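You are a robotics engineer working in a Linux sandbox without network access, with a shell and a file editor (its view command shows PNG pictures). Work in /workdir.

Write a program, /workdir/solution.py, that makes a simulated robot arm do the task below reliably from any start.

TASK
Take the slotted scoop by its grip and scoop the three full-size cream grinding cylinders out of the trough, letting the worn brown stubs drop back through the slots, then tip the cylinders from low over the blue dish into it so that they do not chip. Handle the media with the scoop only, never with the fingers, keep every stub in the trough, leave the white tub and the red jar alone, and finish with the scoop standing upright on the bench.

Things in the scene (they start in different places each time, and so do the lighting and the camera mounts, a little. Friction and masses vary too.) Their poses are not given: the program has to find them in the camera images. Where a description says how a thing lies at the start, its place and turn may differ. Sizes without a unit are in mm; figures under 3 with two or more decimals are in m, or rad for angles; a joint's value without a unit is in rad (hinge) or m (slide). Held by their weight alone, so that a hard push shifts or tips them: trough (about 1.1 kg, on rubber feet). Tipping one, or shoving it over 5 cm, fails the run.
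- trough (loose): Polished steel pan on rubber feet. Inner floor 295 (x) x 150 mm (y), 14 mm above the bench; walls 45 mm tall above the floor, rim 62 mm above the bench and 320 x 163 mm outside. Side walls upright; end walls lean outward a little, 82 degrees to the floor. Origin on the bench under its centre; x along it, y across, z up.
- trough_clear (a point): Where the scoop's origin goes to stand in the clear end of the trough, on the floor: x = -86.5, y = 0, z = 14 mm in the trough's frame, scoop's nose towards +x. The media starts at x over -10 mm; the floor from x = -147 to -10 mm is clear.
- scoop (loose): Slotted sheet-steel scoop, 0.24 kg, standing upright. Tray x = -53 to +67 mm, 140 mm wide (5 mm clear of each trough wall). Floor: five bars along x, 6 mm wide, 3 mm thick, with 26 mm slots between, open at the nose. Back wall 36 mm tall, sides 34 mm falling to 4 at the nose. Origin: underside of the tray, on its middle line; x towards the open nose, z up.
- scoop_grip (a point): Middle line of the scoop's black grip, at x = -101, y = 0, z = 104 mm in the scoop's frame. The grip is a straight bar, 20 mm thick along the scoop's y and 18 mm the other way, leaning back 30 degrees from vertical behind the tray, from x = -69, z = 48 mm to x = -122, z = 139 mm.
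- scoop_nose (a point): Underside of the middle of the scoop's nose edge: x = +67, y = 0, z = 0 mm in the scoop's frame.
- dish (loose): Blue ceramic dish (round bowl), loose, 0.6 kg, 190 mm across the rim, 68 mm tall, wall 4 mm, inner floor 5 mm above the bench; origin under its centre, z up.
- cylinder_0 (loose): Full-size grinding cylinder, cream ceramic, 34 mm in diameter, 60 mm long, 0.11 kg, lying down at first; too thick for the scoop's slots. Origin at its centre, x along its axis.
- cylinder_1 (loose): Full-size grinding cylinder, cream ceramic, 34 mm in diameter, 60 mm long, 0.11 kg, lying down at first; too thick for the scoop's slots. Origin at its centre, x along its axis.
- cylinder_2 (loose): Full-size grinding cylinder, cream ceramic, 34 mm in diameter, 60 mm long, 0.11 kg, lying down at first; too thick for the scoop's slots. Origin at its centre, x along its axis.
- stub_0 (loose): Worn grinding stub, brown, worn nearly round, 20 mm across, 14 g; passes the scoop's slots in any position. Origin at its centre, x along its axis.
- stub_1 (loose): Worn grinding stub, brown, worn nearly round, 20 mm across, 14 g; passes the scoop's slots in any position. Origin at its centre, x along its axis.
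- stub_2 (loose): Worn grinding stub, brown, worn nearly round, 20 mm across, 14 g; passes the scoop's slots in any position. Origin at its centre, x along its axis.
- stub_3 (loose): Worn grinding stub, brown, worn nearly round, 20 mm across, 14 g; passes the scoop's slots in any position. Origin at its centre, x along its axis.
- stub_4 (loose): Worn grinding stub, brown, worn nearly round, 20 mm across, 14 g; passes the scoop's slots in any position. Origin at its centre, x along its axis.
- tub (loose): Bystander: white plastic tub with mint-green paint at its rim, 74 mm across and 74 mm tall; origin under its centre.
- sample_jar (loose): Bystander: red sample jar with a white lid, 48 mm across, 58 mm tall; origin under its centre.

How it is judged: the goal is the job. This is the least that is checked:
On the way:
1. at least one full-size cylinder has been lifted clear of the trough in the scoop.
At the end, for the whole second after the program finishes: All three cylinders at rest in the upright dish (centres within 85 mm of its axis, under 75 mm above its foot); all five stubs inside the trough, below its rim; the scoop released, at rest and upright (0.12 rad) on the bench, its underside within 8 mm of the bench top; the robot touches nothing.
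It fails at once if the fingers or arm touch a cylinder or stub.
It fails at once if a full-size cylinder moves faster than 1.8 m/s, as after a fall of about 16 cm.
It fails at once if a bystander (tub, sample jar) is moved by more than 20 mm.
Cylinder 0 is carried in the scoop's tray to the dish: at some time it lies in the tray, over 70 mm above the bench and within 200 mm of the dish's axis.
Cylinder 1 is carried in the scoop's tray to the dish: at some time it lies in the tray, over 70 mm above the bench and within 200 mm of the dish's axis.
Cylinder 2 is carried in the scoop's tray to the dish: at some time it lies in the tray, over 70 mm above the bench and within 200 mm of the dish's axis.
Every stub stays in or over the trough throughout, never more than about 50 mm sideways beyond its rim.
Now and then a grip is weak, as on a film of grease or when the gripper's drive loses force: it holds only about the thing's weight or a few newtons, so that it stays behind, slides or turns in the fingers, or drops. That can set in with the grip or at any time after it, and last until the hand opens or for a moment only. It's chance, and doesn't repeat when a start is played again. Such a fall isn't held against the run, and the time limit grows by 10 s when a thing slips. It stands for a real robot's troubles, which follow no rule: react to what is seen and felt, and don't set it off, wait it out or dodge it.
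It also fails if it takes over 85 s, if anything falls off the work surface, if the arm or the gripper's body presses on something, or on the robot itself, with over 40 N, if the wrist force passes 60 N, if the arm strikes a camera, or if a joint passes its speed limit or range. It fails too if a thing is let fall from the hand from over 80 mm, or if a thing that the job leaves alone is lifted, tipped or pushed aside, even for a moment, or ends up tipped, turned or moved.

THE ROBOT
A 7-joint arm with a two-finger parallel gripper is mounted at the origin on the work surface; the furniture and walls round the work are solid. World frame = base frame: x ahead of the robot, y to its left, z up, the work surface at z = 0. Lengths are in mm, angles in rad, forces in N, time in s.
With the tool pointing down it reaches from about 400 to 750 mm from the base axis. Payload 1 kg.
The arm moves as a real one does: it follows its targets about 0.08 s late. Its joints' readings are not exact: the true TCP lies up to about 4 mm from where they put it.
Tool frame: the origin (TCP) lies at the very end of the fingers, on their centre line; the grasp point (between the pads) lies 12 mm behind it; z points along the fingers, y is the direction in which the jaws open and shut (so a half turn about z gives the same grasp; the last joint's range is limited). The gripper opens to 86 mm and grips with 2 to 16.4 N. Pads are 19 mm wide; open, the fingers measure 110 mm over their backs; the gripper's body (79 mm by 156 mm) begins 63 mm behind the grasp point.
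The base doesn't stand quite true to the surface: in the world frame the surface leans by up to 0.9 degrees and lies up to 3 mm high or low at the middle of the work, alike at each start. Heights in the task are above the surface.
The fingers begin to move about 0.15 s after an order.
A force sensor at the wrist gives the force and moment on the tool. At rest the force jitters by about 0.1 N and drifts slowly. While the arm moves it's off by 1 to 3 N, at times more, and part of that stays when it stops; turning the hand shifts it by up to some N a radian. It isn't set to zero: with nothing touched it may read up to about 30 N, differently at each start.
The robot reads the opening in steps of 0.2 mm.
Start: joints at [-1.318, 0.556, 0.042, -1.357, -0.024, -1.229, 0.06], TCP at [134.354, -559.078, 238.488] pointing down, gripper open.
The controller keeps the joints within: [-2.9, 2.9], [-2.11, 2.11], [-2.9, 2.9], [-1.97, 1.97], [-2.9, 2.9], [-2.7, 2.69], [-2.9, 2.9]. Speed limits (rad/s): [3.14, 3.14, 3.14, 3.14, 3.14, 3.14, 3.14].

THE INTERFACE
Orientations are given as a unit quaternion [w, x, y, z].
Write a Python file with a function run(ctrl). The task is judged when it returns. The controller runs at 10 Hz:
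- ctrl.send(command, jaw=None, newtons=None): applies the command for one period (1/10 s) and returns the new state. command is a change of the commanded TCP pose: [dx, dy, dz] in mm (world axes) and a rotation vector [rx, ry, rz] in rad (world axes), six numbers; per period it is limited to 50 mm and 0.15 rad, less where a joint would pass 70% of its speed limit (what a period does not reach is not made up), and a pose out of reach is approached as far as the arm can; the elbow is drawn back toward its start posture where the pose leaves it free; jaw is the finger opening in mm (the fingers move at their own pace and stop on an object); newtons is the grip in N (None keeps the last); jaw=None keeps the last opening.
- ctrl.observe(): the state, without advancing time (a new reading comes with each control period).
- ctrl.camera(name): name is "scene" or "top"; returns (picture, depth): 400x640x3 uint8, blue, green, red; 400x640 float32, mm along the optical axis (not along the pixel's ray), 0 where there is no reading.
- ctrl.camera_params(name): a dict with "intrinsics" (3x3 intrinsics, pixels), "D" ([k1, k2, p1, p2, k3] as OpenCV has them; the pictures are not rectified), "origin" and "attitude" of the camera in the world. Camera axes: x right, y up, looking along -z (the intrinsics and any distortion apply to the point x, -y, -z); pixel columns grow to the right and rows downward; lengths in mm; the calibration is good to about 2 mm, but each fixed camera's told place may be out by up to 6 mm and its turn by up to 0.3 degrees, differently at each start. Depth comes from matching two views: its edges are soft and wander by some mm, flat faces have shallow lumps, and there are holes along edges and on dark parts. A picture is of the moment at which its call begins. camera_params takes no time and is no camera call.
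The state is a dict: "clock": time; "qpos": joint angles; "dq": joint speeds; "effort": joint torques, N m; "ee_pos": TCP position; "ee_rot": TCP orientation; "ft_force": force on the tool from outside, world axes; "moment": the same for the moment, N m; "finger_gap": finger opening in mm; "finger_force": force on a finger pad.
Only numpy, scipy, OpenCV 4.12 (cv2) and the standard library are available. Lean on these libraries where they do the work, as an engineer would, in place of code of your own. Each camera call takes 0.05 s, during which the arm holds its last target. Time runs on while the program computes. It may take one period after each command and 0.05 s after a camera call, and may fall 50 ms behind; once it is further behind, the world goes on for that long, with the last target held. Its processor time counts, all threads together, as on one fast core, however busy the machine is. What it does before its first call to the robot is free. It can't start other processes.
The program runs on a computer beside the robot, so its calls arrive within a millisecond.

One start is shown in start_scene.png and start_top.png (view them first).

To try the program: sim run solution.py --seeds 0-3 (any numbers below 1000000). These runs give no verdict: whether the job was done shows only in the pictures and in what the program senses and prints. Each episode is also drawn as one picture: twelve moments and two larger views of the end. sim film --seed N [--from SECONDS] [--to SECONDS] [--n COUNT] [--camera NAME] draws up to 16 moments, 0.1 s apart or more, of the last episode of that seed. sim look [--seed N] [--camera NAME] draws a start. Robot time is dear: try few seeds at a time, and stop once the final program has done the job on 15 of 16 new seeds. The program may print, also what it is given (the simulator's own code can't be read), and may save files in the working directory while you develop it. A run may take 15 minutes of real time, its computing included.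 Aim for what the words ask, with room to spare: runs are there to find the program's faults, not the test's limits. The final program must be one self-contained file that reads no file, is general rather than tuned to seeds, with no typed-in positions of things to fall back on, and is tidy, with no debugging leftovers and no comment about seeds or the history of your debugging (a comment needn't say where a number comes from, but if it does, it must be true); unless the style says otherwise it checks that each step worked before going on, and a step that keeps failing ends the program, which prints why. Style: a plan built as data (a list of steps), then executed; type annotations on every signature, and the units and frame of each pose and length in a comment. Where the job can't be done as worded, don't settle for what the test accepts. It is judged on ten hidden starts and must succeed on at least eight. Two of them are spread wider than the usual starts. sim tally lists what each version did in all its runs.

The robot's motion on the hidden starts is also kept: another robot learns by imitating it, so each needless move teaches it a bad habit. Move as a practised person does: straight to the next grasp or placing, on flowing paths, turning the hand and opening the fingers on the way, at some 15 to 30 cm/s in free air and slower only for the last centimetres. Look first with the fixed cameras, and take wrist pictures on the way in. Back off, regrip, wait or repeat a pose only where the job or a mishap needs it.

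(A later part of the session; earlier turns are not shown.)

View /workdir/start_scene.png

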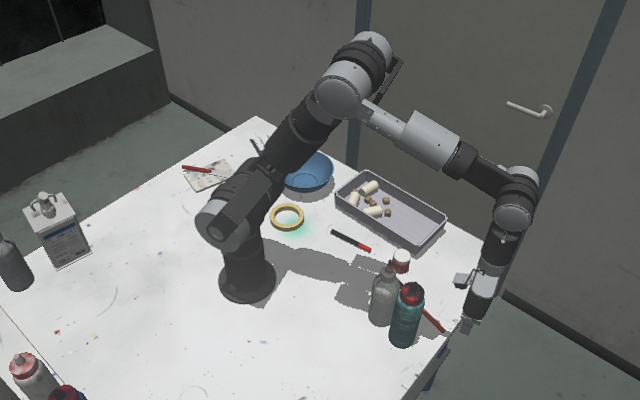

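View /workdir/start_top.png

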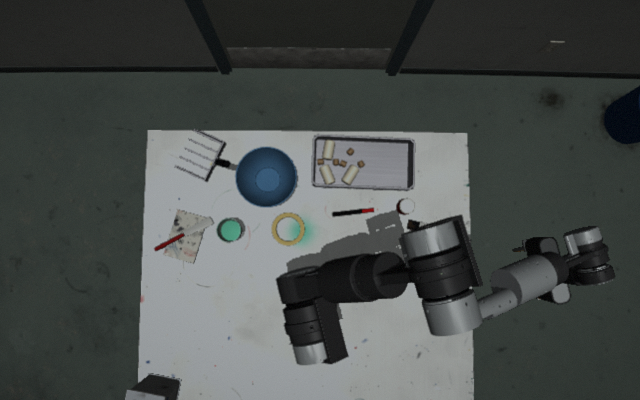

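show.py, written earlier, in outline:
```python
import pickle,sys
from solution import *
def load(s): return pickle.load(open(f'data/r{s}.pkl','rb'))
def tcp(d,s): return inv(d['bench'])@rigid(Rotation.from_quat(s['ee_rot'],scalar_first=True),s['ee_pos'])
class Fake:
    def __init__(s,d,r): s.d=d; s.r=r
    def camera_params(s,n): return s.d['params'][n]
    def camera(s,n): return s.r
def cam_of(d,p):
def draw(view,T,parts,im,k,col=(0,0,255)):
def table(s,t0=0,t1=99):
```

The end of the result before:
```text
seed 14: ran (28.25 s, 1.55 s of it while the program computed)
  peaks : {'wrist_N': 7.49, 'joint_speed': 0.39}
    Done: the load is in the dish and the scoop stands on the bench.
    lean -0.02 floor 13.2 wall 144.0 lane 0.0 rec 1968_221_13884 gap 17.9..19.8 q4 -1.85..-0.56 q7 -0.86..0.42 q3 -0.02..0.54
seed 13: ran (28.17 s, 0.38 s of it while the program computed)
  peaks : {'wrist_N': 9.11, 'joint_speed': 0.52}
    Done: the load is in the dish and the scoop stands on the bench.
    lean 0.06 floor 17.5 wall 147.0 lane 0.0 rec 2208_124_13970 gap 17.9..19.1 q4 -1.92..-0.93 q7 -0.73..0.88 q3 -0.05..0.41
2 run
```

View /workdir/m.png

```bash
cd /workdir && cat out.txt; python3 -c "
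from show import *
table(14)"
```

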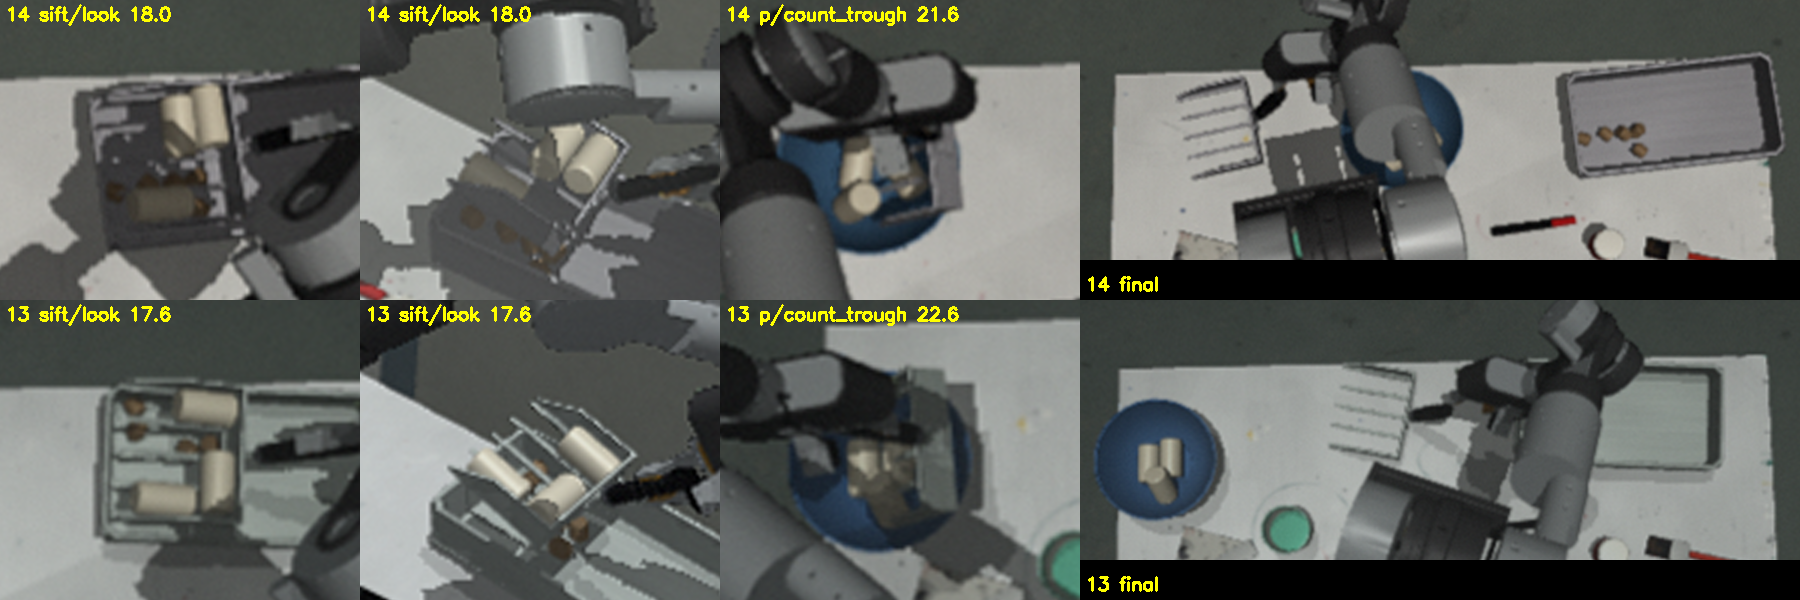

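```text
seed 14: ran (28.25 s, 1.55 s of it while the program computed)
  peaks (forces smoothed over 0.04 s; joint_speed as a share of its limit): {'wrist_N': 7.49, 'joint_speed': 0.39}
  printed:
    Done: the load is in the dish and the scoop stands on the bench.
    lean -0.02 floor 13.2 wall 144.0 lane 0.0 rec 1968_221_13884 gap 17.9..19.8 q4 -1.85..-0.56 q7 -0.86..0.42 q3 -0.02..0.54
seed 13: ran (28.17 s, 0.38 s of it while the program computed)
  peaks (forces smoothed over 0.04 s; joint_speed as a share of its limit): {'wrist_N': 9.11, 'joint_speed': 0.52}
  printed:
    Done: the load is in the dish and the scoop stands on the bench.
    lean 0.06 floor 17.5 wall 147.0 lane 0.0 rec 2208_124_13970 gap 17.9..19.1 q4 -1.92..-0.93 q7 -0.73..0.88 q3 -0.05..0.41
seed 13 drawn, picture: /workdir/pics/film_31_13.png
seed 14 drawn, picture: /workdir/pics/film_31_14.png
2 run
1.38 grasp        [-165.7  247.8   83. ] [-1.41  0.52  0.04] F [ 2.5 -4.  -1.6] M [0.06 0.03 0.01] 85.5 0.0
1.48 grasp        [-165.1  246.7   83.3] [-1.4   0.52  0.04] F [ 1.1 -2.7 -1.7] M [0.12 0.03 0.01] 81.5 0.0
1.57 grasp        [-162.   235.9   85.1] [-1.38  0.52  0.04] F [ 0.7 -2.4 -1.9] M [0.15 0.05 0.  ] 65.9 0.0
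1.68 grasp        [-152.2  212.3   86.1] [-1.35  0.5   0.04] F [ 1.8 -4.7 -3.3] M [0.08 0.06 0.01] 49.9 0.0
1.77 grasp        [-137.   185.9   85.4] [-1.3   0.49  0.05] F [ 2.4 -5.2 -1.8] M [ 0.07  0.05 -0.  ] 46.4 0.0
1.88 grasp        [-121.6  159.7   85.2] [-1.25  0.48  0.07] F [ 1.8 -3.  -1. ] M [0.07 0.06 0.  ] 46.1 0.0
1.98 grasp        [-107.   134.5   86.3] [-1.21  0.46  0.07] F [ 1.7 -3.4 -3.5] M [0.07 0.07 0.  ] 45.9 0.0
2.08 grasp        [-91.1 110.8  87. ] [-1.17  0.45  0.08] F [ 4.  -4.4 -1. ] M [ 0.09  0.08 -0.  ] 45.9 0.0
2.17 grasp        [-74.1  87.5  86.1] [-1.12  0.44  0.09] F [ 2.8 -3.4 -1.3] M [ 0.09  0.08 -0.01] 45.9 0.0
2.27 grasp        [-56.6  65.   85.8] [-1.08  0.42  0.09] F [ 3.4 -4.4 -0.9] M [ 0.08  0.13 -0.02] 45.9 0.0
2.38 grasp        [-35.4  44.3  85. ] [-1.04  0.41  0.1 ] F [ 3.9 -3.3  0.4] M [ 0.09  0.12 -0.01] 45.9 0.0
2.48 grasp        [-13.9  24.2  84.7] [-0.99  0.39  0.11] F [ 3.1 -3.4 -2.9] M [ 0.11  0.12 -0.02] 45.9 0.0
2.58 grasp        [ 7.1  4.1 85.4] [-0.95  0.38  0.11] F [ 3.1 -4.7  0.1] M [ 0.1   0.12 -0.02] 45.9 0.0
2.67 grasp        [ 29.  -15.2  85.5] [-0.91  0.36  0.12] F [ 2.8 -5.6 -1.2] M [ 0.09  0.14 -0.02] 45.9 0.0
2.77 grasp        [ 52.3 -32.5  85.6] [-0.87  0.35  0.12] F [ 2.1 -4.9 -1.4] M [ 0.09  0.16 -0.03] 45.9 0.0
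2.88 grasp        [ 77.4 -47.9  85.4] [-0.82  0.33  0.13] F [ 3.1 -3.4 -0.6] M [ 0.09  0.18 -0.03] 45.9 0.0
2.98 grasp        [103.6 -61.8  84.3] [-0.78  0.31  0.13] F [ 2.9 -1.7 -1.9] M [ 0.11  0.18 -0.04] 45.9 0.0
3.08 grasp        [129.9 -75.2  83.8] [-0.74  0.3   0.14] F [ 1.6 -2.2 -3. ] M [ 0.1   0.19 -0.04] 45.9 0.0
3.17 grasp        [155.9 -88.3  84.1] [-0.7   0.28  0.14] F [ 2.9 -6.2 -1.4] M [ 0.11  0.19 -0.05] 45.9 0.0
3.27 grasp        [ 182.1 -100.8   84.8] [-0.65  0.27  0.13] F [ 1.9 -5.4 -1.7] M [ 0.1   0.21 -0.05] 45.9 0.0
3.38 grasp        [ 209.1 -111.4   85.1] [-0.61  0.25  0.13] F [ 4.1 -5.4 -1.9] M [ 0.08  0.23 -0.05] 45.9 0.0
3.48 grasp        [ 237.4 -119.2   84.8] [-0.57  0.23  0.13] F [ 1.8 -6.5 -1.2] M [ 0.1   0.24 -0.06] 45.9 0.0
3.58 grasp        [ 265.7 -126.    85.8] [-0.53  0.22  0.13] F [ 2.2 -4.8 -1.5] M [ 0.09  0.24 -0.05] 45.9 0.0
3.67 grasp        [ 294.6 -131.6   86.7] [-0.49  0.2   0.13] F [ 4.2 -4.5 -1.7] M [ 0.1   0.25 -0.06] 45.9 0.0
3.77 grasp        [ 323.2 -136.8   87.5] [-0.45  0.19  0.12] F [ 2.1 -5.2 -1.8] M [ 0.09  0.25 -0.05] 45.9 0.0
3.88 grasp        [ 351.9 -141.    88.2] [-0.41  0.17  0.12] F [ 3.9 -5.3 -2. ] M [ 0.08  0.26 -0.06] 45.9 0.0
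3.98 grasp        [ 380.9 -143.4   88.9] [-0.36  0.16  0.11] F [ 3.9 -4.3  1.1] M [ 0.06  0.26 -0.06] 45.9 0.0
4.08 grasp        [ 410.  -143.2   89.6] [-0.32  0.14  0.1 ] F [ 2.9 -6.3 -3.3] M [ 0.07  0.28 -0.06] 45.9 0.0
4.17 grasp        [ 439.3 -141.1   90.5] [-0.28  0.13  0.1 ] F [ 1.5 -2.  -2.9] M [ 0.08  0.28 -0.06] 45.9 0.0
4.28 grasp        [ 468.5 -138.1   91.2] [-0.24  0.11  0.09] F [ 3.3 -2.4 -0.6] M [ 0.08  0.29 -0.07] 45.9 0.0
4.38 grasp        [ 497.6 -134.7   91.9] [-0.2   0.1   0.08] F [ 5.2 -4.2 -3.4] M [ 0.08  0.31 -0.06] 45.9 0.0
4.47 grasp        [ 526.4 -130.3   92.4] [-0.16  0.08  0.07] F [ 3.8 -5.2 -1.1] M [ 0.05  0.3  -0.07] 45.9 0.0
4.58 grasp        [ 554.9 -123.8   92.9] [-0.11  0.07  0.06] F [ 3.3 -6.  -0.7] M [ 0.03  0.31 -0.07] 45.9 0.0
4.67 grasp        [ 582.8 -114.9   93.5] [-0.07  0.06  0.05] F [ 1.8 -4.2 -3.2] M [ 0.03  0.32 -0.06] 45.9 0.0
4.78 grasp        [ 610.3 -104.1   94. ] [-0.03  0.04  0.04] F [ 4.2 -3.4 -0.4] M [ 0.04  0.32 -0.07] 45.9 0.0
4.88 grasp        [637.5 -92.6  94.5] [0.01 0.03 0.03] F [ 4.1 -2.7 -2.6] M [ 0.04  0.35 -0.06] 45.9 0.0
4.97 grasp        [664.1 -81.3  94.6] [0.06 0.02 0.02] F [ 2.1 -3.1 -3. ] M [ 0.03  0.32 -0.05] 45.9 0.0
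5.08 grasp        [687.6 -71.5  93.3] [0.09 0.01 0.01] F [ 1.7 -5.7 -3.7] M [ 0.04  0.33 -0.06] 45.9 0.0
5.17 grasp        [706.2 -66.4  91.1] [ 0.12  0.01 -0.01] F [ 2.7 -4.5 -0.2] M [ 0.02  0.29 -0.06] 45.9 0.0
5.28 grasp        [720.7 -61.7  82.1] [ 0.13 -0.   -0.01] F [ 2.4 -3.6 -2. ] M [ 0.04  0.31 -0.06] 45.9 0.0
5.38 grasp        [729.4 -59.3  69.5] [ 0.13 -0.   -0.01] F [ 1.9 -4.2 -2.1] M [ 0.03  0.33 -0.05] 45.9 0.0
5.47 grasp        [735.5 -59.2  56.4] [ 0.13 -0.   -0.01] F [ 1.6 -2.9 -1.9] M [ 0.02  0.35 -0.06] 45.9 0.0
5.58 grasp        [742.3 -58.6  44. ] [ 0.13 -0.   -0.01] F [ 3.  -6.1 -2.1] M [ 0.02  0.34 -0.06] 45.9 0.0
5.67 grasp        [747.6 -58.2  32.1] [ 0.13 -0.   -0.  ] F [ 2.1 -4.1 -1.5] M [ 0.03  0.35 -0.06] 45.9 0.0
5.78 grasp        [752.2 -57.9  21.8] [ 0.13 -0.   -0.  ] F [ 2.8 -3.6 -1.1] M [ 0.02  0.35 -0.07] 45.9 0.0
5.88 grasp        [756.6 -57.5  13.4] [ 0.13 -0.   -0.  ] F [ 4.2 -3.8 -2.2] M [ 0.03  0.35 -0.07] 45.9 0.0
5.97 grasp        [760.  -57.2   6.9] [ 0.13 -0.   -0.  ] F [ 2.9 -3.7 -1.8] M [ 0.02  0.34 -0.07] 45.9 0.0
6.08 grasp        [762.2 -56.4   2.4] [ 0.13  0.   -0.  ] F [ 2.7 -4.6 -1.3] M [ 0.01  0.34 -0.07] 45.9 0.0
6.17 grasp        [763.  -55.6   0.1] [0.13 0.   0.  ] F [ 3.2 -4.8 -1.9] M [ 0.01  0.35 -0.07] 45.9 0.0
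6.28 p/close_jaws [762.9 -54.8  -0.9] [0.13 0.   0.  ] F [ 3.3 -4.  -1.6] M [ 0.02  0.36 -0.06] 45.9 0.0
6.38 p/close_jaws [762.8 -55.4  -1.1] [0.13 0.   0.  ] F [ 2.7 -3.6 -1.8] M [ 0.02  0.36 -0.06] 42.0 0.0
6.47 p/close_jaws [762.8 -56.9  -0.5] [ 0.13  0.   -0.  ] F [ 2.4 -4.4 -2.5] M [-0.04  0.53 -0.04] 26.3 0.5
6.58 p/close_jaws [762.8 -56.9  -0.9] [ 0.13  0.   -0.  ] F [ 2.3 -4.8 -4.2] M [-0.06  0.72 -0.1 ] 17.9 16.3
6.67 p/close_jaws [763.4 -56.5  -0.4] [ 0.13  0.   -0.  ] F [ 3.3 -4.2 -4.2] M [-0.02  0.8  -0.07] 17.9 16.4
6.78 enter        [763.8 -56.9   0.2] [ 0.13  0.   -0.  ] F [ 3.  -4.2 -4.5] M [-0.04  0.79 -0.07] 17.9 16.4
6.88 enter        [764.2 -56.3   1.1] [ 0.13 -0.    0.  ] F [ 2.7 -4.  -4.9] M [-0.05  0.79 -0.08] 17.9 16.4
6.97 enter        [763.9 -53.6   3.9] [ 0.13 -0.    0.01] F [ 3.3 -3.5 -6.4] M [-0.01  0.88 -0.05] 17.9 16.4
7.08 enter        [764.  -54.9  15.8] [ 0.13 -0.    0.01] F [ 2.6 -4.  -6.1] M [-0.05  0.83 -0.07] 17.9 16.4
7.17 enter        [764.5 -57.4  33.4] [ 0.13 -0.   -0.  ] F [ 1.1 -5.3 -4.5] M [-0.04  0.79 -0.08] 17.9 16.4
7.28 enter        [764.7 -57.3  51.7] [ 0.13 -0.   -0.  ] F [ 1.2 -3.5 -4.2] M [-0.02  0.78 -0.07] 17.9 16.4
7.38 enter        [764.4 -57.   70.2] [ 0.13 -0.   -0.  ] F [ 3.7 -4.4 -3.4] M [-0.03  0.69 -0.08] 17.9 16.4
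7.47 enter        [760.2 -56.2  85.5] [ 0.13 -0.   -0.01] F [ 3.4 -3.6 -3.3] M [-0.08  0.74 -0.1 ] 17.9 16.4
7.58 enter        [751.  -53.3  96.2] [ 0.13  0.   -0.  ] F [ 5.3 -4.1 -3.8] M [-0.01  0.53 -0.06] 17.9 16.4
7.67 enter        [729.1 -55.  100.8] [ 0.13  0.01 -0.01] F [ 4.8 -2.6 -4.4] M [ 0.05  0.64 -0.03] 17.9 16.4
7.78 enter        [700.5 -58.9 101.7] [ 0.11  0.02 -0.01] F [ 3.1 -4.2 -3.6] M [-0.11  0.79 -0.12] 17.9 16.4
7.88 enter        [674.1 -55.1 100.9] [ 0.11  0.03 -0.01] F [ 3.3 -2.5 -3.3] M [ 0.06  0.77 -0.03] 17.9 16.4
7.97 enter        [647.9 -53.5 100.6] [ 0.11  0.03 -0.01] F [ 3.7 -5.3 -4. ] M [ 0.    0.76 -0.07] 17.9 16.4
8.07 enter        [621.6 -51.3 100.2] [ 0.1   0.04 -0.01] F [ 3.8 -4.5 -3.5] M [-0.01  0.74 -0.08] 17.9 16.4
8.18 enter        [595.8 -46.9  99.1] [ 0.1   0.05 -0.  ] F [ 4.9 -5.  -4.9] M [-0.    0.73 -0.07] 17.9 16.4
8.28 enter        [570.3 -41.8  98.3] [0.09 0.05 0.  ] F [ 3.1 -4.5 -3.2] M [ 0.1   0.73 -0.  ] 17.9 16.4
8.38 enter        [544.2 -41.5  99.6] [ 0.09  0.06 -0.  ] F [ 2.5 -4.7 -3.9] M [-0.01  0.71 -0.08] 17.9 16.4
8.47 enter        [517.9 -40.2 101.2] [ 0.09  0.07 -0.  ] F [ 2.8 -3.3 -3.2] M [ 0.06  0.68 -0.05] 17.9 16.4
8.57 enter        [492.  -38.9 101.3] [ 0.08  0.08 -0.  ] F [ 1.5 -4.3 -6.3] M [ 0.    0.68 -0.08] 17.9 16.4
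8.68 enter        [466.1 -36.6 101. ] [ 0.08  0.09 -0.  ] F [ 1.6 -5.  -5.3] M [ 0.03  0.68 -0.06] 17.9 16.4
8.78 enter        [440.2 -34.8 100.7] [ 0.07  0.09 -0.  ] F [ 1.7 -4.  -4. ] M [ 0.03  0.68 -0.07] 17.9 16.4
8.88 enter        [414.2 -32.9 100.4] [ 0.07  0.1  -0.  ] F [ 1.9 -4.3 -4.4] M [ 0.04  0.66 -0.07] 17.9 16.4
8.97 enter        [388.3 -31.  100.1] [ 0.06  0.11 -0.  ] F [ 2.7 -5.6 -3.8] M [ 0.04  0.65 -0.06] 17.9 16.4
9.07 enter        [362.4 -29.   99.9] [ 0.06  0.12 -0.  ] F [ 5.2 -3.5 -5.4] M [ 0.04  0.64 -0.07] 17.9 16.4
9.18 enter        [336.5 -27.1  99.7] [ 0.06  0.12 -0.  ] F [ 3.1 -4.7 -3.5] M [ 0.04  0.63 -0.08] 17.9 16.4
9.28 enter        [310.6 -25.1  99.5] [ 0.05  0.13 -0.  ] F [ 3.2 -3.7 -3.7] M [ 0.04  0.62 -0.07] 17.9 16.4
9.38 enter        [284.6 -23.   99.3] [0.05 0.14 0.  ] F [ 1.8 -3.  -5.8] M [ 0.03  0.59 -0.07] 17.9 16.4
9.47 enter        [257.7 -20.5  98.9] [0.04 0.14 0.  ] F [ 3.5 -5.1 -3.3] M [ 0.04  0.59 -0.08] 17.9 16.4
9.57 enter        [230.2 -17.4  98.5] [0.04 0.15 0.  ] F [ 2.8 -3.  -3.9] M [ 0.07  0.61 -0.07] 17.9 16.4
9.68 enter        [204.  -15.   98.3] [0.03 0.16 0.  ] F [ 2.3 -6.3 -4.4] M [ 0.06  0.59 -0.06] 17.9 16.4
9.78 enter        [179.  -13.5  98.4] [0.03 0.17 0.  ] F [ 2.7 -3.4 -4.5] M [ 0.04  0.56 -0.08] 17.9 16.4
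9.88 enter        [153.2 -11.5  98.2] [0.02 0.17 0.  ] F [ 2.7 -2.2 -5.1] M [ 0.04  0.56 -0.07] 17.9 16.4
9.97 enter        [127.5  -9.4  98.2] [0.02 0.18 0.  ] F [ 2.4 -4.4 -4.8] M [ 0.05  0.56 -0.07] 17.9 16.4
10.07 enter        [101.9  -7.6  98.1] [0.02 0.19 0.  ] F [ 2.7 -3.9 -5.8] M [ 0.05  0.52 -0.07] 17.9 16.4
10.18 enter        [76.2 -5.7 98.1] [0.01 0.19 0.  ] F [ 2.7 -4.5 -5.4] M [ 0.05  0.51 -0.07] 17.9 16.4
10.28 enter        [50.4 -3.8 98.1] [0.01 0.2  0.  ] F [ 4.8 -3.8 -4.1] M [ 0.06  0.51 -0.07] 17.9 16.4
10.38 enter        [25.  -2.  97.5] [0.01 0.21 0.  ] F [ 2.9 -3.3 -4.6] M [ 0.03  0.57 -0.09] 17.9 16.4
10.47 enter        [ 3.1 -0.1 95.8] [0.   0.22 0.  ] F [ 1.9 -3.5 -4.7] M [ 0.05  0.62 -0.09] 17.9 16.4
10.57 enter        [-11.9   1.1  92.2] [-0.    0.22  0.  ] F [ 1.7 -5.6 -3.9] M [ 0.03  0.68 -0.09] 17.9 16.4
10.68 enter        [-17.8   1.7  87.8] [-0.    0.22  0.  ] F [ 2.  -4.2 -4.8] M [ 0.08  0.61 -0.08] 17.9 16.4
10.78 enter        [-17.4   1.4  84.3] [0.   0.22 0.  ] F [ 3.9 -4.  -4.5] M [ 0.16  0.35 -0.03] 17.9 16.3
10.88 enter        [-19.5  -2.   79.9] [ 0.    0.22 -0.  ] F [ 2.8 -5.4 -3.4] M [-0.06  0.55 -0.13] 17.9 16.4
10.97 enter        [-17.8  -0.6  73. ] [0.   0.22 0.  ] F [ 3.8 -4.6 -4.6] M [ 0.05  0.52 -0.07] 17.9 16.4
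11.07 enter        [-17.7   0.1  67.2] [0.   0.22 0.  ] F [ 2.3 -4.9 -3.4] M [ 0.07  0.5  -0.07] 17.9 16.4
11.18 enter        [-17.9   0.3  61.8] [0.   0.22 0.  ] F [ 2.2 -4.2 -3.5] M [ 0.05  0.51 -0.08] 17.9 16.4
11.28 enter        [-17.8   0.6  56.5] [0.   0.22 0.  ] F [ 2.5 -4.4 -4.1] M [ 0.06  0.5  -0.08] 17.9 16.4
11.38 enter        [-17.6   0.5  51.4] [0.   0.22 0.  ] F [ 2.3 -3.8 -3.8] M [ 0.05  0.51 -0.08] 17.9 16.4
11.47 enter        [-17.3   0.1  45.8] [0.   0.22 0.  ] F [ 2.2 -4.  -4.7] M [ 0.05  0.5  -0.07] 17.9 16.4
11.57 enter        [-16.6  -0.2  39.7] [0.   0.22 0.  ] F [ 3.  -5.1 -4.1] M [ 0.05  0.5  -0.08] 17.9 16.4
11.68 enter        [-15.9  -0.6  33.4] [ 0.    0.22 -0.  ] F [ 2.8 -4.4 -3.6] M [ 0.05  0.5  -0.08] 17.9 16.4
11.78 enter        [-15.2  -0.8  27.7] [ 0.    0.22 -0.  ] F [ 2.  -4.2 -4.8] M [ 0.04  0.51 -0.08] 17.9 16.4
11.88 enter        [-14.9  -1.1  23.1] [ 0.    0.22 -0.  ] F [ 3.6 -4.3 -4.7] M [ 0.05  0.51 -0.09] 17.9 16.4
11.97 enter        [-14.9  -1.1  19.9] [ 0.    0.22 -0.  ] F [ 2.5 -4.3 -4.7] M [ 0.04  0.49 -0.09] 17.9 16.4
12.07 enter        [-15.9   0.1  17.5] [0.   0.22 0.  ] F [ 2.3 -3.7 -4.3] M [ 0.06  0.52 -0.07] 17.9 16.4
12.18 enter        [-16.6   0.6  15.4] [-0.    0.22  0.  ] F [ 2.8 -3.9 -4.2] M [ 0.06  0.51 -0.07] 17.9 16.4
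12.28 enter        [-16.7   0.9  13.3] [-0.    0.22  0.  ] F [ 2.5 -4.2 -4.1] M [ 0.05  0.5  -0.08] 17.9 16.3
12.38 enter        [-16.6   0.9  12.2] [-0.    0.22  0.  ] F [ 2.5 -4.  -1.5] M [-0.04  0.1  -0.07] 17.9 16.3
12.47 sweep        [-16.9   1.3  11.4] [-0.    0.22  0.  ] F [ 2.  -4.5 -0.4] M [-0.13 -0.08 -0.1 ] 17.9 16.4
12.57 sweep        [-15.2   3.5  11.8] [-0.    0.21  0.01] F [ 2.2 -4.8 -1.3] M [-0.12  0.16 -0.15] 17.9 16.4
12.68 sweep        [-10.5   4.2  11.6] [0.   0.19 0.01] F [ 1.9 -4.2  0.4] M [-0.12  0.06 -0.1 ] 17.9 16.4
12.78 sweep        [-4.3  3.3 11.4] [0.   0.17 0.01] F [ 2.7 -4.9  1. ] M [-0.1   0.   -0.08] 17.9 16.4
12.88 sweep        [ 4.9  1.7 11.2] [-0.    0.14  0.  ] F [ 2.9 -4.8 -1.1] M [-0.04 -0.09 -0.06] 17.9 16.5
12.97 sweep        [12.7 -0.5 11.7] [-0.    0.12 -0.  ] F [ 2.3 -3.6 -0.2] M [-0.03  0.27 -0.11] 17.9 16.4
13.07 sweep        [26.8 -0.5 10.3] [-0.   0.1  0. ] F [ 2.9 -3.9 -0.9] M [ 0.01 -0.2  -0.08] 17.9 16.6
13.18 sweep        [37.1 -1.9 11.1] [ 0.    0.09 -0.  ] F [ 3.  -4.9  0.3] M [ 0.02 -0.   -0.08] 17.9 16.5
13.28 sweep        [45.  -1.1 11.4] [-0.    0.09 -0.  ] F [ 1.7 -4.1 -1.2] M [ 0.03  0.13 -0.09] 17.9 16.4
13.38 sweep        [53.6 -0.7 11.5] [-0.    0.09 -0.  ] F [ 2.  -4.1 -1.8] M [ 0.04  0.23 -0.08] 17.9 16.4
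13.47 sweep        [63.  -0.9 11.6] [-0.    0.08 -0.  ] F [ 0.9 -4.2 -1.6] M [ 0.02  0.29 -0.11] 17.9 16.4
13.57 sweep        [72.8 -0.8 11.7] [-0.    0.08 -0.  ] F [ 1.1 -4.6 -2.2] M [ 0.02  0.32 -0.1 ] 17.9 16.4
13.68 sweep        [81.7 -1.  11.7] [-0.    0.08 -0.  ] F [ 0.2 -4.8 -1.4] M [ 0.02  0.43 -0.14] 17.9 16.4
13.78 sweep        [90.6 -1.1 11.9] [-0.    0.07 -0.  ] F [ 0.8 -3.9 -1.8] M [-0.    0.5  -0.13] 17.9 16.4
13.88 sweep        [100.8  -1.1  12. ] [-0.    0.07 -0.  ] F [-0.1 -3.6 -2.4] M [-0.01  0.5  -0.15] 17.9 16.4
13.97 sweep        [109.5  -1.1  12.1] [-0.    0.07 -0.  ] F [ 0.4 -5.  -2. ] M [ 0.02  0.62 -0.11] 17.9 16.4
14.07 sweep        [117.5   0.1  12.6] [-0.    0.06 -0.  ] F [ 1.8 -4.6 -4. ] M [ 0.05  0.94 -0.12] 17.9 16.4
14.18 sweep        [125.5   0.3  13. ] [0.   0.06 0.  ] F [ 0.5 -4.  -5.6] M [ 0.05  1.23 -0.05] 17.9 16.5
14.28 sweep        [131.   -0.2  14. ] [0.   0.06 0.  ] F [ 2.6 -5.1 -5.9] M [ 0.07  1.23 -0.1 ] 17.9 16.5
14.38 sweep        [134.8  -0.1  14.4] [0.   0.06 0.  ] F [ 2.1 -4.7 -6.7] M [ 0.08  1.25 -0.05] 17.9 16.5
14.47 sweep        [137.4  -0.1  14.5] [0.   0.06 0.  ] F [ 2.4 -3.8 -6.2] M [ 0.08  1.31 -0.05] 18.1 16.6
14.57 sweep        [139.3  -0.2  14.4] [ 0.    0.06 -0.  ] F [ 1.  -3.3 -6.9] M [ 0.09  1.37 -0.06] 18.1 16.6
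14.68 sweep        [142.3  -0.2  14.5] [-0.    0.06 -0.  ] F [ 1.  -3.5 -6.1] M [ 0.09  1.36 -0.06] 18.1 16.6
14.78 sweep        [143.8  -0.5  14.1] [-0.    0.06 -0.  ] F [-0.8 -4.1 -4.5] M [ 0.11  1.56 -0.04] 17.9 16.5
14.88 sweep        [144.   -0.6  13.9] [-0.    0.06 -0.  ] F [-3.8 -4.3 -2.7] M [ 0.06  1.83 -0.06] 17.9 16.5
14.97 lift         [144.4  -0.8  14.4] [-0.    0.06 -0.  ] F [-3.4 -3.7 -1.9] M [ 0.13  1.86 -0.05] 18.1 16.6
15.07 lift         [145.5  -0.4  16.5] [-0.    0.06 -0.  ] F [-0.2 -5.1 -5.3] M [ 0.05  1.52 -0.07] 18.2 16.7
15.18 lift         [146.6  -0.5  19.2] [0.   0.04 0.  ] F [ 0.8 -3.7 -4.4] M [ 0.12  1.45 -0.04] 18.4 16.9
15.28 lift         [146.3  -0.   19.8] [-0. -0.  0.] F [ 2.6 -3.7 -6.3] M [ 0.08  1.44 -0.11] 18.4 16.9
15.38 lift         [146.5   0.6  22.8] [ 0.   -0.05  0.01] F [ 2.2 -4.2 -7. ] M [ 0.15  1.5  -0.07] 18.4 17.1
15.47 lift         [146.6   1.4  28.6] [ 0.   -0.11  0.  ] F [ 1.7 -2.7 -4.1] M [0.02 1.34 0.02] 18.6 17.2
15.57 lift         [145.3   0.8  35.7] [ 0.   -0.17  0.  ] F [ 1.1 -3.6 -2.4] M [0.01 1.31 0.  ] 18.6 17.0
15.68 lift         [145.4   0.1  43.2] [ 0.   -0.23 -0.  ] F [ 1.7 -4.  -2.5] M [-0.02  1.26 -0.05] 18.6 16.9
15.78 lift         [146.3  -0.2  50.7] [ 0.   -0.29 -0.  ] F [ 2.7 -3.5 -3.2] M [-0.05  1.19 -0.05] 18.6 16.8
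15.88 lift         [146.9  -0.2  57.2] [ 0.   -0.35 -0.  ] F [ 2.3 -3.9 -2.8] M [-0.06  1.11 -0.07] 18.4 16.6
15.97 lift         [147.6  -0.   62.3] [ 0.  -0.4 -0. ] F [ 3.  -3.9 -2.7] M [-0.08  1.03 -0.09] 18.4 16.5
16.07 lift         [147.5  -0.5  64.7] [-0.   -0.42 -0.  ] F [ 2.  -4.1 -3.3] M [-0.08  1.2  -0.09] 18.4 16.6
16.18 lift         [148.   -1.4  64.3] [-0.   -0.41 -0.  ] F [-0.3 -3.3 -4.3] M [0.12 1.65 0.15] 18.4 16.7
16.27 lift         [147.8  -2.9  61.3] [-0.01 -0.38 -0.  ] F [ 2.7 -3.9 -8.9] M [ 0.08  2.02 -0.05] 18.7 17.2
16.38 lift         [146.9  -2.6  60.2] [-0.01 -0.32 -0.  ] F [ 3.2 -4.5 -8.9] M [ 0.11  2.11 -0.07] 19.6 17.8
16.48 lift         [145.6  -1.1  60.2] [-0.01 -0.26 -0.  ] F [ 2.  -3.5 -7.7] M [ 0.15  1.85 -0.01] 19.6 17.3
16.57 lift         [147.1  -1.   60.6] [-0.   -0.21 -0.  ] F [ 3.6 -3.7 -7.7] M [0.15 1.79 0.01] 19.6 17.3
16.68 lift         [149.5  -1.6  61.2] [-0.   -0.17 -0.  ] F [ 3.  -5.2 -8. ] M [ 0.07  1.66 -0.1 ] 19.6 17.1
16.77 lift         [151.5  -1.1  61.6] [-0.   -0.13 -0.  ] F [ 2.9 -4.3 -6.6] M [ 0.12  1.58 -0.03] 19.6 17.0
16.88 lift         [152.5  -0.7  61.1] [ 0.  -0.1 -0. ] F [ 1.9 -3.4 -6.1] M [ 0.13  1.54 -0.03] 19.6 17.0
16.98 lift         [152.8  -0.3  60.2] [ 0.   -0.08 -0.  ] F [ 3.3 -4.2 -7.1] M [ 0.08  1.48 -0.09] 19.6 16.9
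17.07 lift         [151.9   0.3  59.4] [ 0.   -0.07 -0.  ] F [ 2.3 -5.1 -7.3] M [ 0.05  1.51 -0.08] 19.6 16.8
17.18 lift         [151.8   3.2  63.4] [ 0.01 -0.09  0.  ] F [ 3.4 -4.2 -5.7] M [ 0.13  1.4  -0.  ] 19.6 16.9
17.27 lift         [150.1   3.5  66.6] [ 0.01 -0.13  0.01] F [ 3.3 -3.6 -7. ] M [ 0.05  1.67 -0.07] 19.6 17.2
17.38 lift         [149.1   3.5  71.2] [ 0.   -0.19  0.01] F [ 3.4 -3.9 -7.6] M [ 0.09  1.74 -0.04] 19.6 17.3
17.48 lift         [148.3   2.8  76.5] [-0.   -0.25  0.01] F [ 2.6 -4.6 -8.8] M [ 0.07  1.97 -0.07] 19.8 17.5
17.57 lift         [148.    2.5  83.3] [-0.   -0.31  0.01] F [ 1.9 -3.3 -9. ] M [ 0.1   2.05 -0.05] 19.8 17.5
17.68 lift         [148.    2.2  92.4] [-0.   -0.35  0.01] F [ 3.2 -4.  -8.8] M [ 0.11  2.11 -0.01] 19.8 17.6
17.77 lift         [147.3   1.2 104.1] [-0.   -0.37  0.01] F [ 4.6 -4.  -9.2] M [ 0.09  2.12 -0.04] 19.8 17.6
17.88 sift         [146.6   0.4 117.7] [-0.   -0.39  0.  ] F [ 2.5 -2.8 -6. ] M [ 0.11  1.95 -0.01] 19.6 17.4
17.98 sift         [147.1  -0.2 126.6] [-0.  -0.4  0. ] F [ 3.4 -4.9 -8.3] M [ 0.09  2.13 -0.08] 19.8 17.6
18.18 tip          [145.5  -1.5 136. ] [-0.   -0.39 -0.  ] F [ 2.4 -4.7 -9.5] M [ 0.11  2.34 -0.07] 19.8 17.7
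18.27 tip          [148.1  -1.7 141.6] [-0.   -0.39 -0.01] F [ 1.7 -2.5 -7.8] M [0.18 2.02 0.05] 19.8 17.4
18.38 tip          [157.8  -4.4 143.4] [-0.   -0.39 -0.01] F [ 0.8 -3.5 -8.3] M [ 0.11  2.13 -0.07] 19.8 17.6
18.48 tip          [174.2  -5.8 142.8] [-0.   -0.39 -0.01] F [ 2.8 -5.5 -8.6] M [ 0.08  2.06 -0.09] 19.8 17.5
18.57 tip          [192.6  -5.5 142.6] [-0.   -0.39 -0.01] F [ 3.4 -2.1 -7.9] M [0.19 2.11 0.09] 19.8 17.6
18.68 tip          [214.7  -8.2 142.4] [-0.   -0.39 -0.01] F [ 2.2 -3.6 -7.5] M [ 0.11  2.06 -0.05] 19.8 17.5
18.77 tip          [238.1 -10.6 142.4] [ 0.   -0.39 -0.01] F [ 3.8 -4.7 -7.9] M [ 0.11  2.   -0.04] 19.8 17.4
18.88 tip          [259.9 -12.5 141.5] [-0.   -0.39 -0.01] F [ 2.9 -4.1 -8.9] M [ 0.13  2.05 -0.03] 19.8 17.5
18.98 tip          [281.7 -14.4 140.8] [-0.   -0.39 -0.01] F [ 2.1 -3.3 -7.9] M [ 0.13  2.05 -0.01] 19.8 17.5
19.07 tip          [304.1 -16.7 140.4] [ 0.   -0.39 -0.01] F [ 1.7 -4.4 -9.2] M [ 0.11  2.04 -0.03] 19.8 17.5
19.18 tip          [326.2 -18.7 139.9] [ 0.   -0.39 -0.01] F [ 0.4 -3.2 -7.3] M [ 0.12  2.04 -0.03] 19.8 17.5
19.27 tip          [348.1 -20.6 139.1] [ 0.   -0.39 -0.01] F [ 1.2 -5.4 -8. ] M [ 0.13  2.03 -0.03] 19.8 17.5
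19.38 tip          [368.5 -22.3 137.8] [ 0.   -0.38 -0.  ] F [ 1.5 -3.3 -9.6] M [ 0.12  1.98 -0.05] 19.8 17.4
19.48 tip          [385.3 -23.2 134.9] [ 0.   -0.36 -0.01] F [ 2.  -4.  -7.3] M [ 0.12  1.91 -0.05] 19.6 17.4
19.57 tip          [396.8 -23.7 130.1] [ 0.   -0.32 -0.01] F [ 3.5 -3.  -7.9] M [ 0.12  1.89 -0.03] 19.6 17.3
19.68 tip          [404.7 -25.4 124.6] [ 0.   -0.27 -0.01] F [ 2.3 -4.3 -8. ] M [ 0.14  1.86 -0.03] 19.6 17.4
19.77 tip          [410.5 -26.1 117.7] [ 0.   -0.21 -0.01] F [ 3.7 -4.2 -7.3] M [ 0.06  1.73 -0.12] 19.6 17.2
19.88 tip          [414.6 -24.9 110. ] [ 0.   -0.15 -0.  ] F [ 3.2 -5.5 -7. ] M [ 0.15  1.68 -0.03] 19.6 17.2
19.98 tip          [418.4 -24.  103.5] [ 0.  -0.1 -0. ] F [ 2.4 -3.9 -6.3] M [ 0.13  1.58 -0.04] 19.6 17.1
20.07 tip          [421.1 -23.6  98.3] [ 0.   -0.05 -0.  ] F [ 4.  -4.8 -7.8] M [ 0.1   1.46 -0.07] 19.6 16.9
20.18 tip          [422.3 -23.   93.9] [ 0.   -0.01 -0.  ] F [ 2.5 -4.9 -8. ] M [ 0.11  1.44 -0.06] 19.6 16.9
20.27 tip          [423.2 -22.8  90.2] [-0.    0.03  0.  ] F [ 2.  -4.4 -8.3] M [ 0.11  1.34 -0.06] 19.6 16.8
20.38 tip          [424.4 -22.6  86.7] [-0.    0.08  0.  ] F [ 2.7 -4.2 -7.8] M [ 0.09  1.29 -0.07] 19.6 16.8
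20.48 tip          [425.5 -22.3  83.4] [-0.    0.12  0.  ] F [ 2.9 -3.5 -9.1] M [ 0.1   1.26 -0.07] 19.6 16.9
20.57 tip          [426.3 -21.9  80. ] [-0.    0.16  0.  ] F [ 1.8 -5.1 -7.4] M [ 0.08  1.2  -0.08] 19.6 16.8
20.68 tip          [427.8 -21.9  77.5] [-0.   0.2  0. ] F [ 2.2 -5.2 -6.4] M [ 0.05  0.81 -0.1 ] 19.3 16.2
20.77 tip          [428.  -21.7  74.7] [-0.    0.25  0.  ] F [ 1.4 -3.1 -5.5] M [ 0.01  0.58 -0.07] 18.7 15.9
20.88 tip          [427.5 -21.5  72. ] [-0.    0.31  0.  ] F [ 2.5 -5.1 -5.8] M [-0.01  0.52 -0.09] 18.6 16.2
20.98 tip          [425.  -20.8  68.8] [-0.    0.38  0.01] F [ 2.4 -4.7 -7.5] M [ 0.02  0.44 -0.08] 18.4 16.1
21.07 tip          [421.8 -20.3  65.5] [-0.    0.46  0.01] F [ 3.  -4.6 -4.4] M [ 0.01  0.31 -0.09] 18.4 16.1
21.18 tip          [418.5 -20.4  62.6] [-0.    0.53  0.01] F [ 2.1 -3.1 -4.4] M [-0.09  0.04 -0.09] 18.1 16.1
21.27 tip          [415.7 -20.7  60.1] [-0.    0.61  0.  ] F [ 2.7 -2.6 -4.9] M [ 0.14 -0.1  -0.1 ] 18.1 16.1
21.38 tip          [413.2 -21.8  59. ] [-0.01  0.68 -0.  ] F [ 3.1 -3.1 -4.8] M [-0.01 -0.13 -0.09] 18.1 16.1
21.48 tip          [411.6 -23.2  60.4] [-0.01  0.74 -0.01] F [ 2.8 -3.3 -3.2] M [ 0.04 -0.24 -0.1 ] 18.1 16.1
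21.57 tip          [410.8 -23.   58.9] [-0.01  0.79 -0.01] F [ 2.9 -4.7 -5.8] M [-0.   -0.33 -0.1 ] 18.1 16.1
21.73 tip          [407.4 -22.8  56.8] [-0.01  0.83 -0.01] F [ 3.1 -5.6 -4.5] M [-0.1  -0.49 -0.1 ] 17.9 16.4
21.82 tip          [400.6 -17.7  55. ] [0.01 0.85 0.01] F [ 3.3 -3.4 -5.9] M [ 0.17 -0.46 -0.14] 17.9 16.4
21.93 tip          [397.  -19.5  59.3] [0.02 0.85 0.01] F [ 1.9 -4.4 -4.8] M [ 0.02 -0.36 -0.11] 17.9 16.4
22.02 park         [395.9 -20.9  67.3] [0.02 0.84 0.02] F [ 2.7 -4.1 -4.9] M [-0.01 -0.4  -0.09] 17.9 16.4
22.12 park         [396.8 -21.1  78.3] [0.02 0.82 0.02] F [ 2.1 -4.1 -4.6] M [ 0.02 -0.23 -0.11] 17.9 16.4
22.23 park         [404.1 -22.8  87.2] [0.02 0.78 0.01] F [ 2.5 -3.4 -3.6] M [ 0.02 -0.22 -0.1 ] 17.9 16.4
22.32 park         [418.7 -24.1  91.9] [0.02 0.74 0.02] F [ 0.5 -4.4 -3. ] M [ 0.06 -0.02 -0.11] 17.9 16.4
22.43 park         [444.  -26.6  93.8] [0.03 0.69 0.01] F [ 3.4 -3.6 -4.9] M [-0.03 -0.18 -0.09] 17.9 16.4
22.52 park         [468.9 -28.6  96.4] [0.03 0.63 0.01] F [ 1.9 -5.7 -3.6] M [ 0.07 -0.02 -0.11] 17.9 16.4
22.62 park         [494.2 -31.3  96.2] [0.04 0.58 0.01] F [ 1.5 -5.2 -4.8] M [ 0.02  0.01 -0.09] 17.9 16.4
22.73 park         [519.5 -33.5  95.6] [0.05 0.52 0.01] F [ 1.2 -5.5 -5.3] M [ 0.02  0.09 -0.11] 17.9 16.4
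22.82 park         [544.5 -36.   95.1] [0.06 0.47 0.02] F [ 0.8 -4.7 -3.9] M [ 0.02  0.18 -0.09] 17.9 16.4
22.93 park         [569.6 -38.3  94.6] [0.07 0.42 0.02] F [ 2.8 -4.5 -5. ] M [ 0.01  0.24 -0.09] 17.9 16.4
23.02 park         [594.7 -40.8  94. ] [0.08 0.36 0.01] F [ 3.2 -4.5 -4.6] M [ 0.02  0.32 -0.09] 17.9 16.4
23.12 park         [619.7 -43.2  93.5] [0.09 0.31 0.01] F [ 4.6 -3.1 -3.9] M [ 0.01  0.39 -0.08] 17.9 16.4
23.23 park         [644.8 -45.6  93. ] [0.09 0.26 0.01] F [ 3.  -2.7 -5.6] M [ 0.01  0.47 -0.08] 17.9 16.4
23.32 park         [669.8 -48.1  92.5] [0.1  0.2  0.01] F [ 0.6 -3.2 -3.8] M [ 0.01  0.54 -0.07] 17.9 16.4
23.43 park         [694.8 -50.5  91.9] [0.11 0.15 0.01] F [ 1.7 -2.6 -4.3] M [ 0.    0.61 -0.07] 17.9 16.4
23.52 park         [719.  -52.9  90.9] [0.12 0.1  0.  ] F [ 2.1 -4.2 -3.4] M [-0.02  0.64 -0.08] 17.9 16.4
23.62 park         [739.4 -55.   87.7] [0.12 0.05 0.  ] F [ 2.9 -4.7 -6.1] M [-0.02  0.67 -0.07] 17.9 16.4
23.73 park         [754.  -58.7  82. ] [ 0.13  0.02 -0.  ] F [ 1.9 -4.3 -4.8] M [ 0.02  0.74 -0.04] 17.9 16.4
23.82 park         [762.6 -63.4  72.6] [ 0.13  0.01 -0.01] F [ 4.2 -5.9 -3. ] M [-0.15  0.69 -0.16] 17.9 16.4
23.93 park         [765.1 -59.9  57.5] [ 0.13 -0.   -0.01] F [ 3.  -3.9 -3.7] M [ 0.04  0.78 -0.03] 17.9 16.4
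24.02 park         [765.3 -59.2  42.4] [ 0.13 -0.   -0.  ] F [ 2.6 -4.1 -5.2] M [-0.01  0.81 -0.06] 17.9 16.4
24.12 park         [765.5 -58.9  29.3] [ 0.13 -0.   -0.  ] F [ 3.  -3.8 -6.3] M [-0.01  0.82 -0.07] 17.9 16.4
24.23 park         [765.8 -58.1  19.3] [ 0.13 -0.   -0.  ] F [ 3.4 -4.5 -4.6] M [-0.01  0.82 -0.06] 17.9 16.4
24.32 park/stand   [765.9 -58.1  13.3] [ 0.13 -0.   -0.  ] F [ 2.5 -3.5 -4.3] M [-0.04  0.82 -0.07] 17.9 16.4
24.43 park/stand   [766.  -58.2  10.1] [ 0.13 -0.   -0.  ] F [ 2.7 -4.3 -3.9] M [-0.02  0.81 -0.07] 17.9 16.4
24.52 park/stand   [766.1 -58.    7.7] [ 0.13 -0.   -0.  ] F [ 2.8 -4.1 -3.9] M [-0.02  0.78 -0.06] 17.9 16.4
24.62 park/stand   [766.  -57.6   4.8] [ 0.13 -0.   -0.  ] F [ 2.5 -3.8 -4. ] M [-0.02  0.79 -0.06] 17.9 16.4
24.73 park/stand   [766.  -57.1   1.8] [ 0.13 -0.   -0.  ] F [ 2.6 -4.  -4.4] M [-0.02  0.79 -0.06] 17.9 16.4
24.82 park/stand   [766.  -57.7  -0.3] [ 0.12 -0.01  0.  ] F [ 2.9 -4.1 -0.1] M [ 0.29  0.22 -0.06] 17.9 16.4
24.93 rk/open_jaws [765.9 -58.6  -0.7] [ 0.12 -0.01  0.  ] F [ 2.5 -4.5  3.3] M [ 0.29 -0.15 -0.05] 17.9 16.4
25.02 rk/open_jaws [765.6 -58.2  -1.8] [ 0.12 -0.   -0.  ] F [ 2.8 -4.6 -1.8] M [ 0.01  0.4  -0.05] 21.8 0.0
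25.12 rk/open_jaws [765.9 -57.8  -1.7] [ 0.12 -0.   -0.  ] F [ 2.9 -4.4 -1.2] M [ 0.02  0.34 -0.07] 37.7 0.0
25.23 ark/withdraw [765.9 -55.   -1.9] [ 0.13 -0.01  0.  ] F [ 2.9 -3.8 -2.3] M [ 0.04  0.36 -0.05] 44.9 0.0
25.32 ark/withdraw [764.5 -52.9  -0.6] [ 0.13 -0.01  0.01] F [ 2.6 -5.4 -2.6] M [-0.03  0.38 -0.08] 45.9 0.0
25.43 ark/withdraw [763.  -50.3   8.4] [ 0.13 -0.01  0.01] F [ 3.1 -3.6 -4.1] M [ 0.03  0.34 -0.05] 45.9 0.0
25.52 ark/withdraw [754.4 -56.1  24.7] [ 0.13 -0.01  0.  ] F [ 3.5 -4.2 -3.2] M [-0.    0.35 -0.08] 45.9 0.0
25.62 ark/withdraw [743.4 -58.1  41.9] [ 0.13 -0.01  0.  ] F [ 2.7 -3.9 -3. ] M [ 0.03  0.36 -0.07] 45.9 0.0
25.73 ark/withdraw [733.1 -60.   60. ] [ 0.13 -0.01  0.  ] F [ 3.6 -3.7  0.2] M [ 0.01  0.36 -0.06] 45.9 0.0
25.82 ark/withdraw [723.7 -61.6  75.1] [ 0.12 -0.01 -0.  ] F [ 2.8 -2.3 -0.9] M [ 0.02  0.37 -0.07] 45.9 0.0
25.93 ark/withdraw [717.4 -62.6  85.5] [ 0.12 -0.01 -0.  ] F [ 3.1 -4.3 -1.5] M [ 0.02  0.37 -0.07] 45.9 0.0
26.02 ark/withdraw [714.2 -63.   90. ] [ 0.12 -0.01 -0.  ] F [ 1.8 -4.  -1. ] M [ 0.02  0.35 -0.07] 45.9 0.0
26.60 inspect      [712.2 -63.9  91. ] [ 0.12 -0.   -0.  ] F [ 2.9 -4.6 -1.5] M [ 0.03  0.34 -0.07] 45.9 0.0
26.70 inspect      [711.3 -64.2  90.9] [ 0.12 -0.   -0.  ] F [ 2.5 -4.6 -1.6] M [ 0.03  0.35 -0.06] 45.9 0.0
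26.80 inspect      [710.7 -64.3  90.7] [ 0.12 -0.   -0.  ] F [ 2.7 -4.  -1.8] M [ 0.01  0.35 -0.06] 45.9 0.0
```

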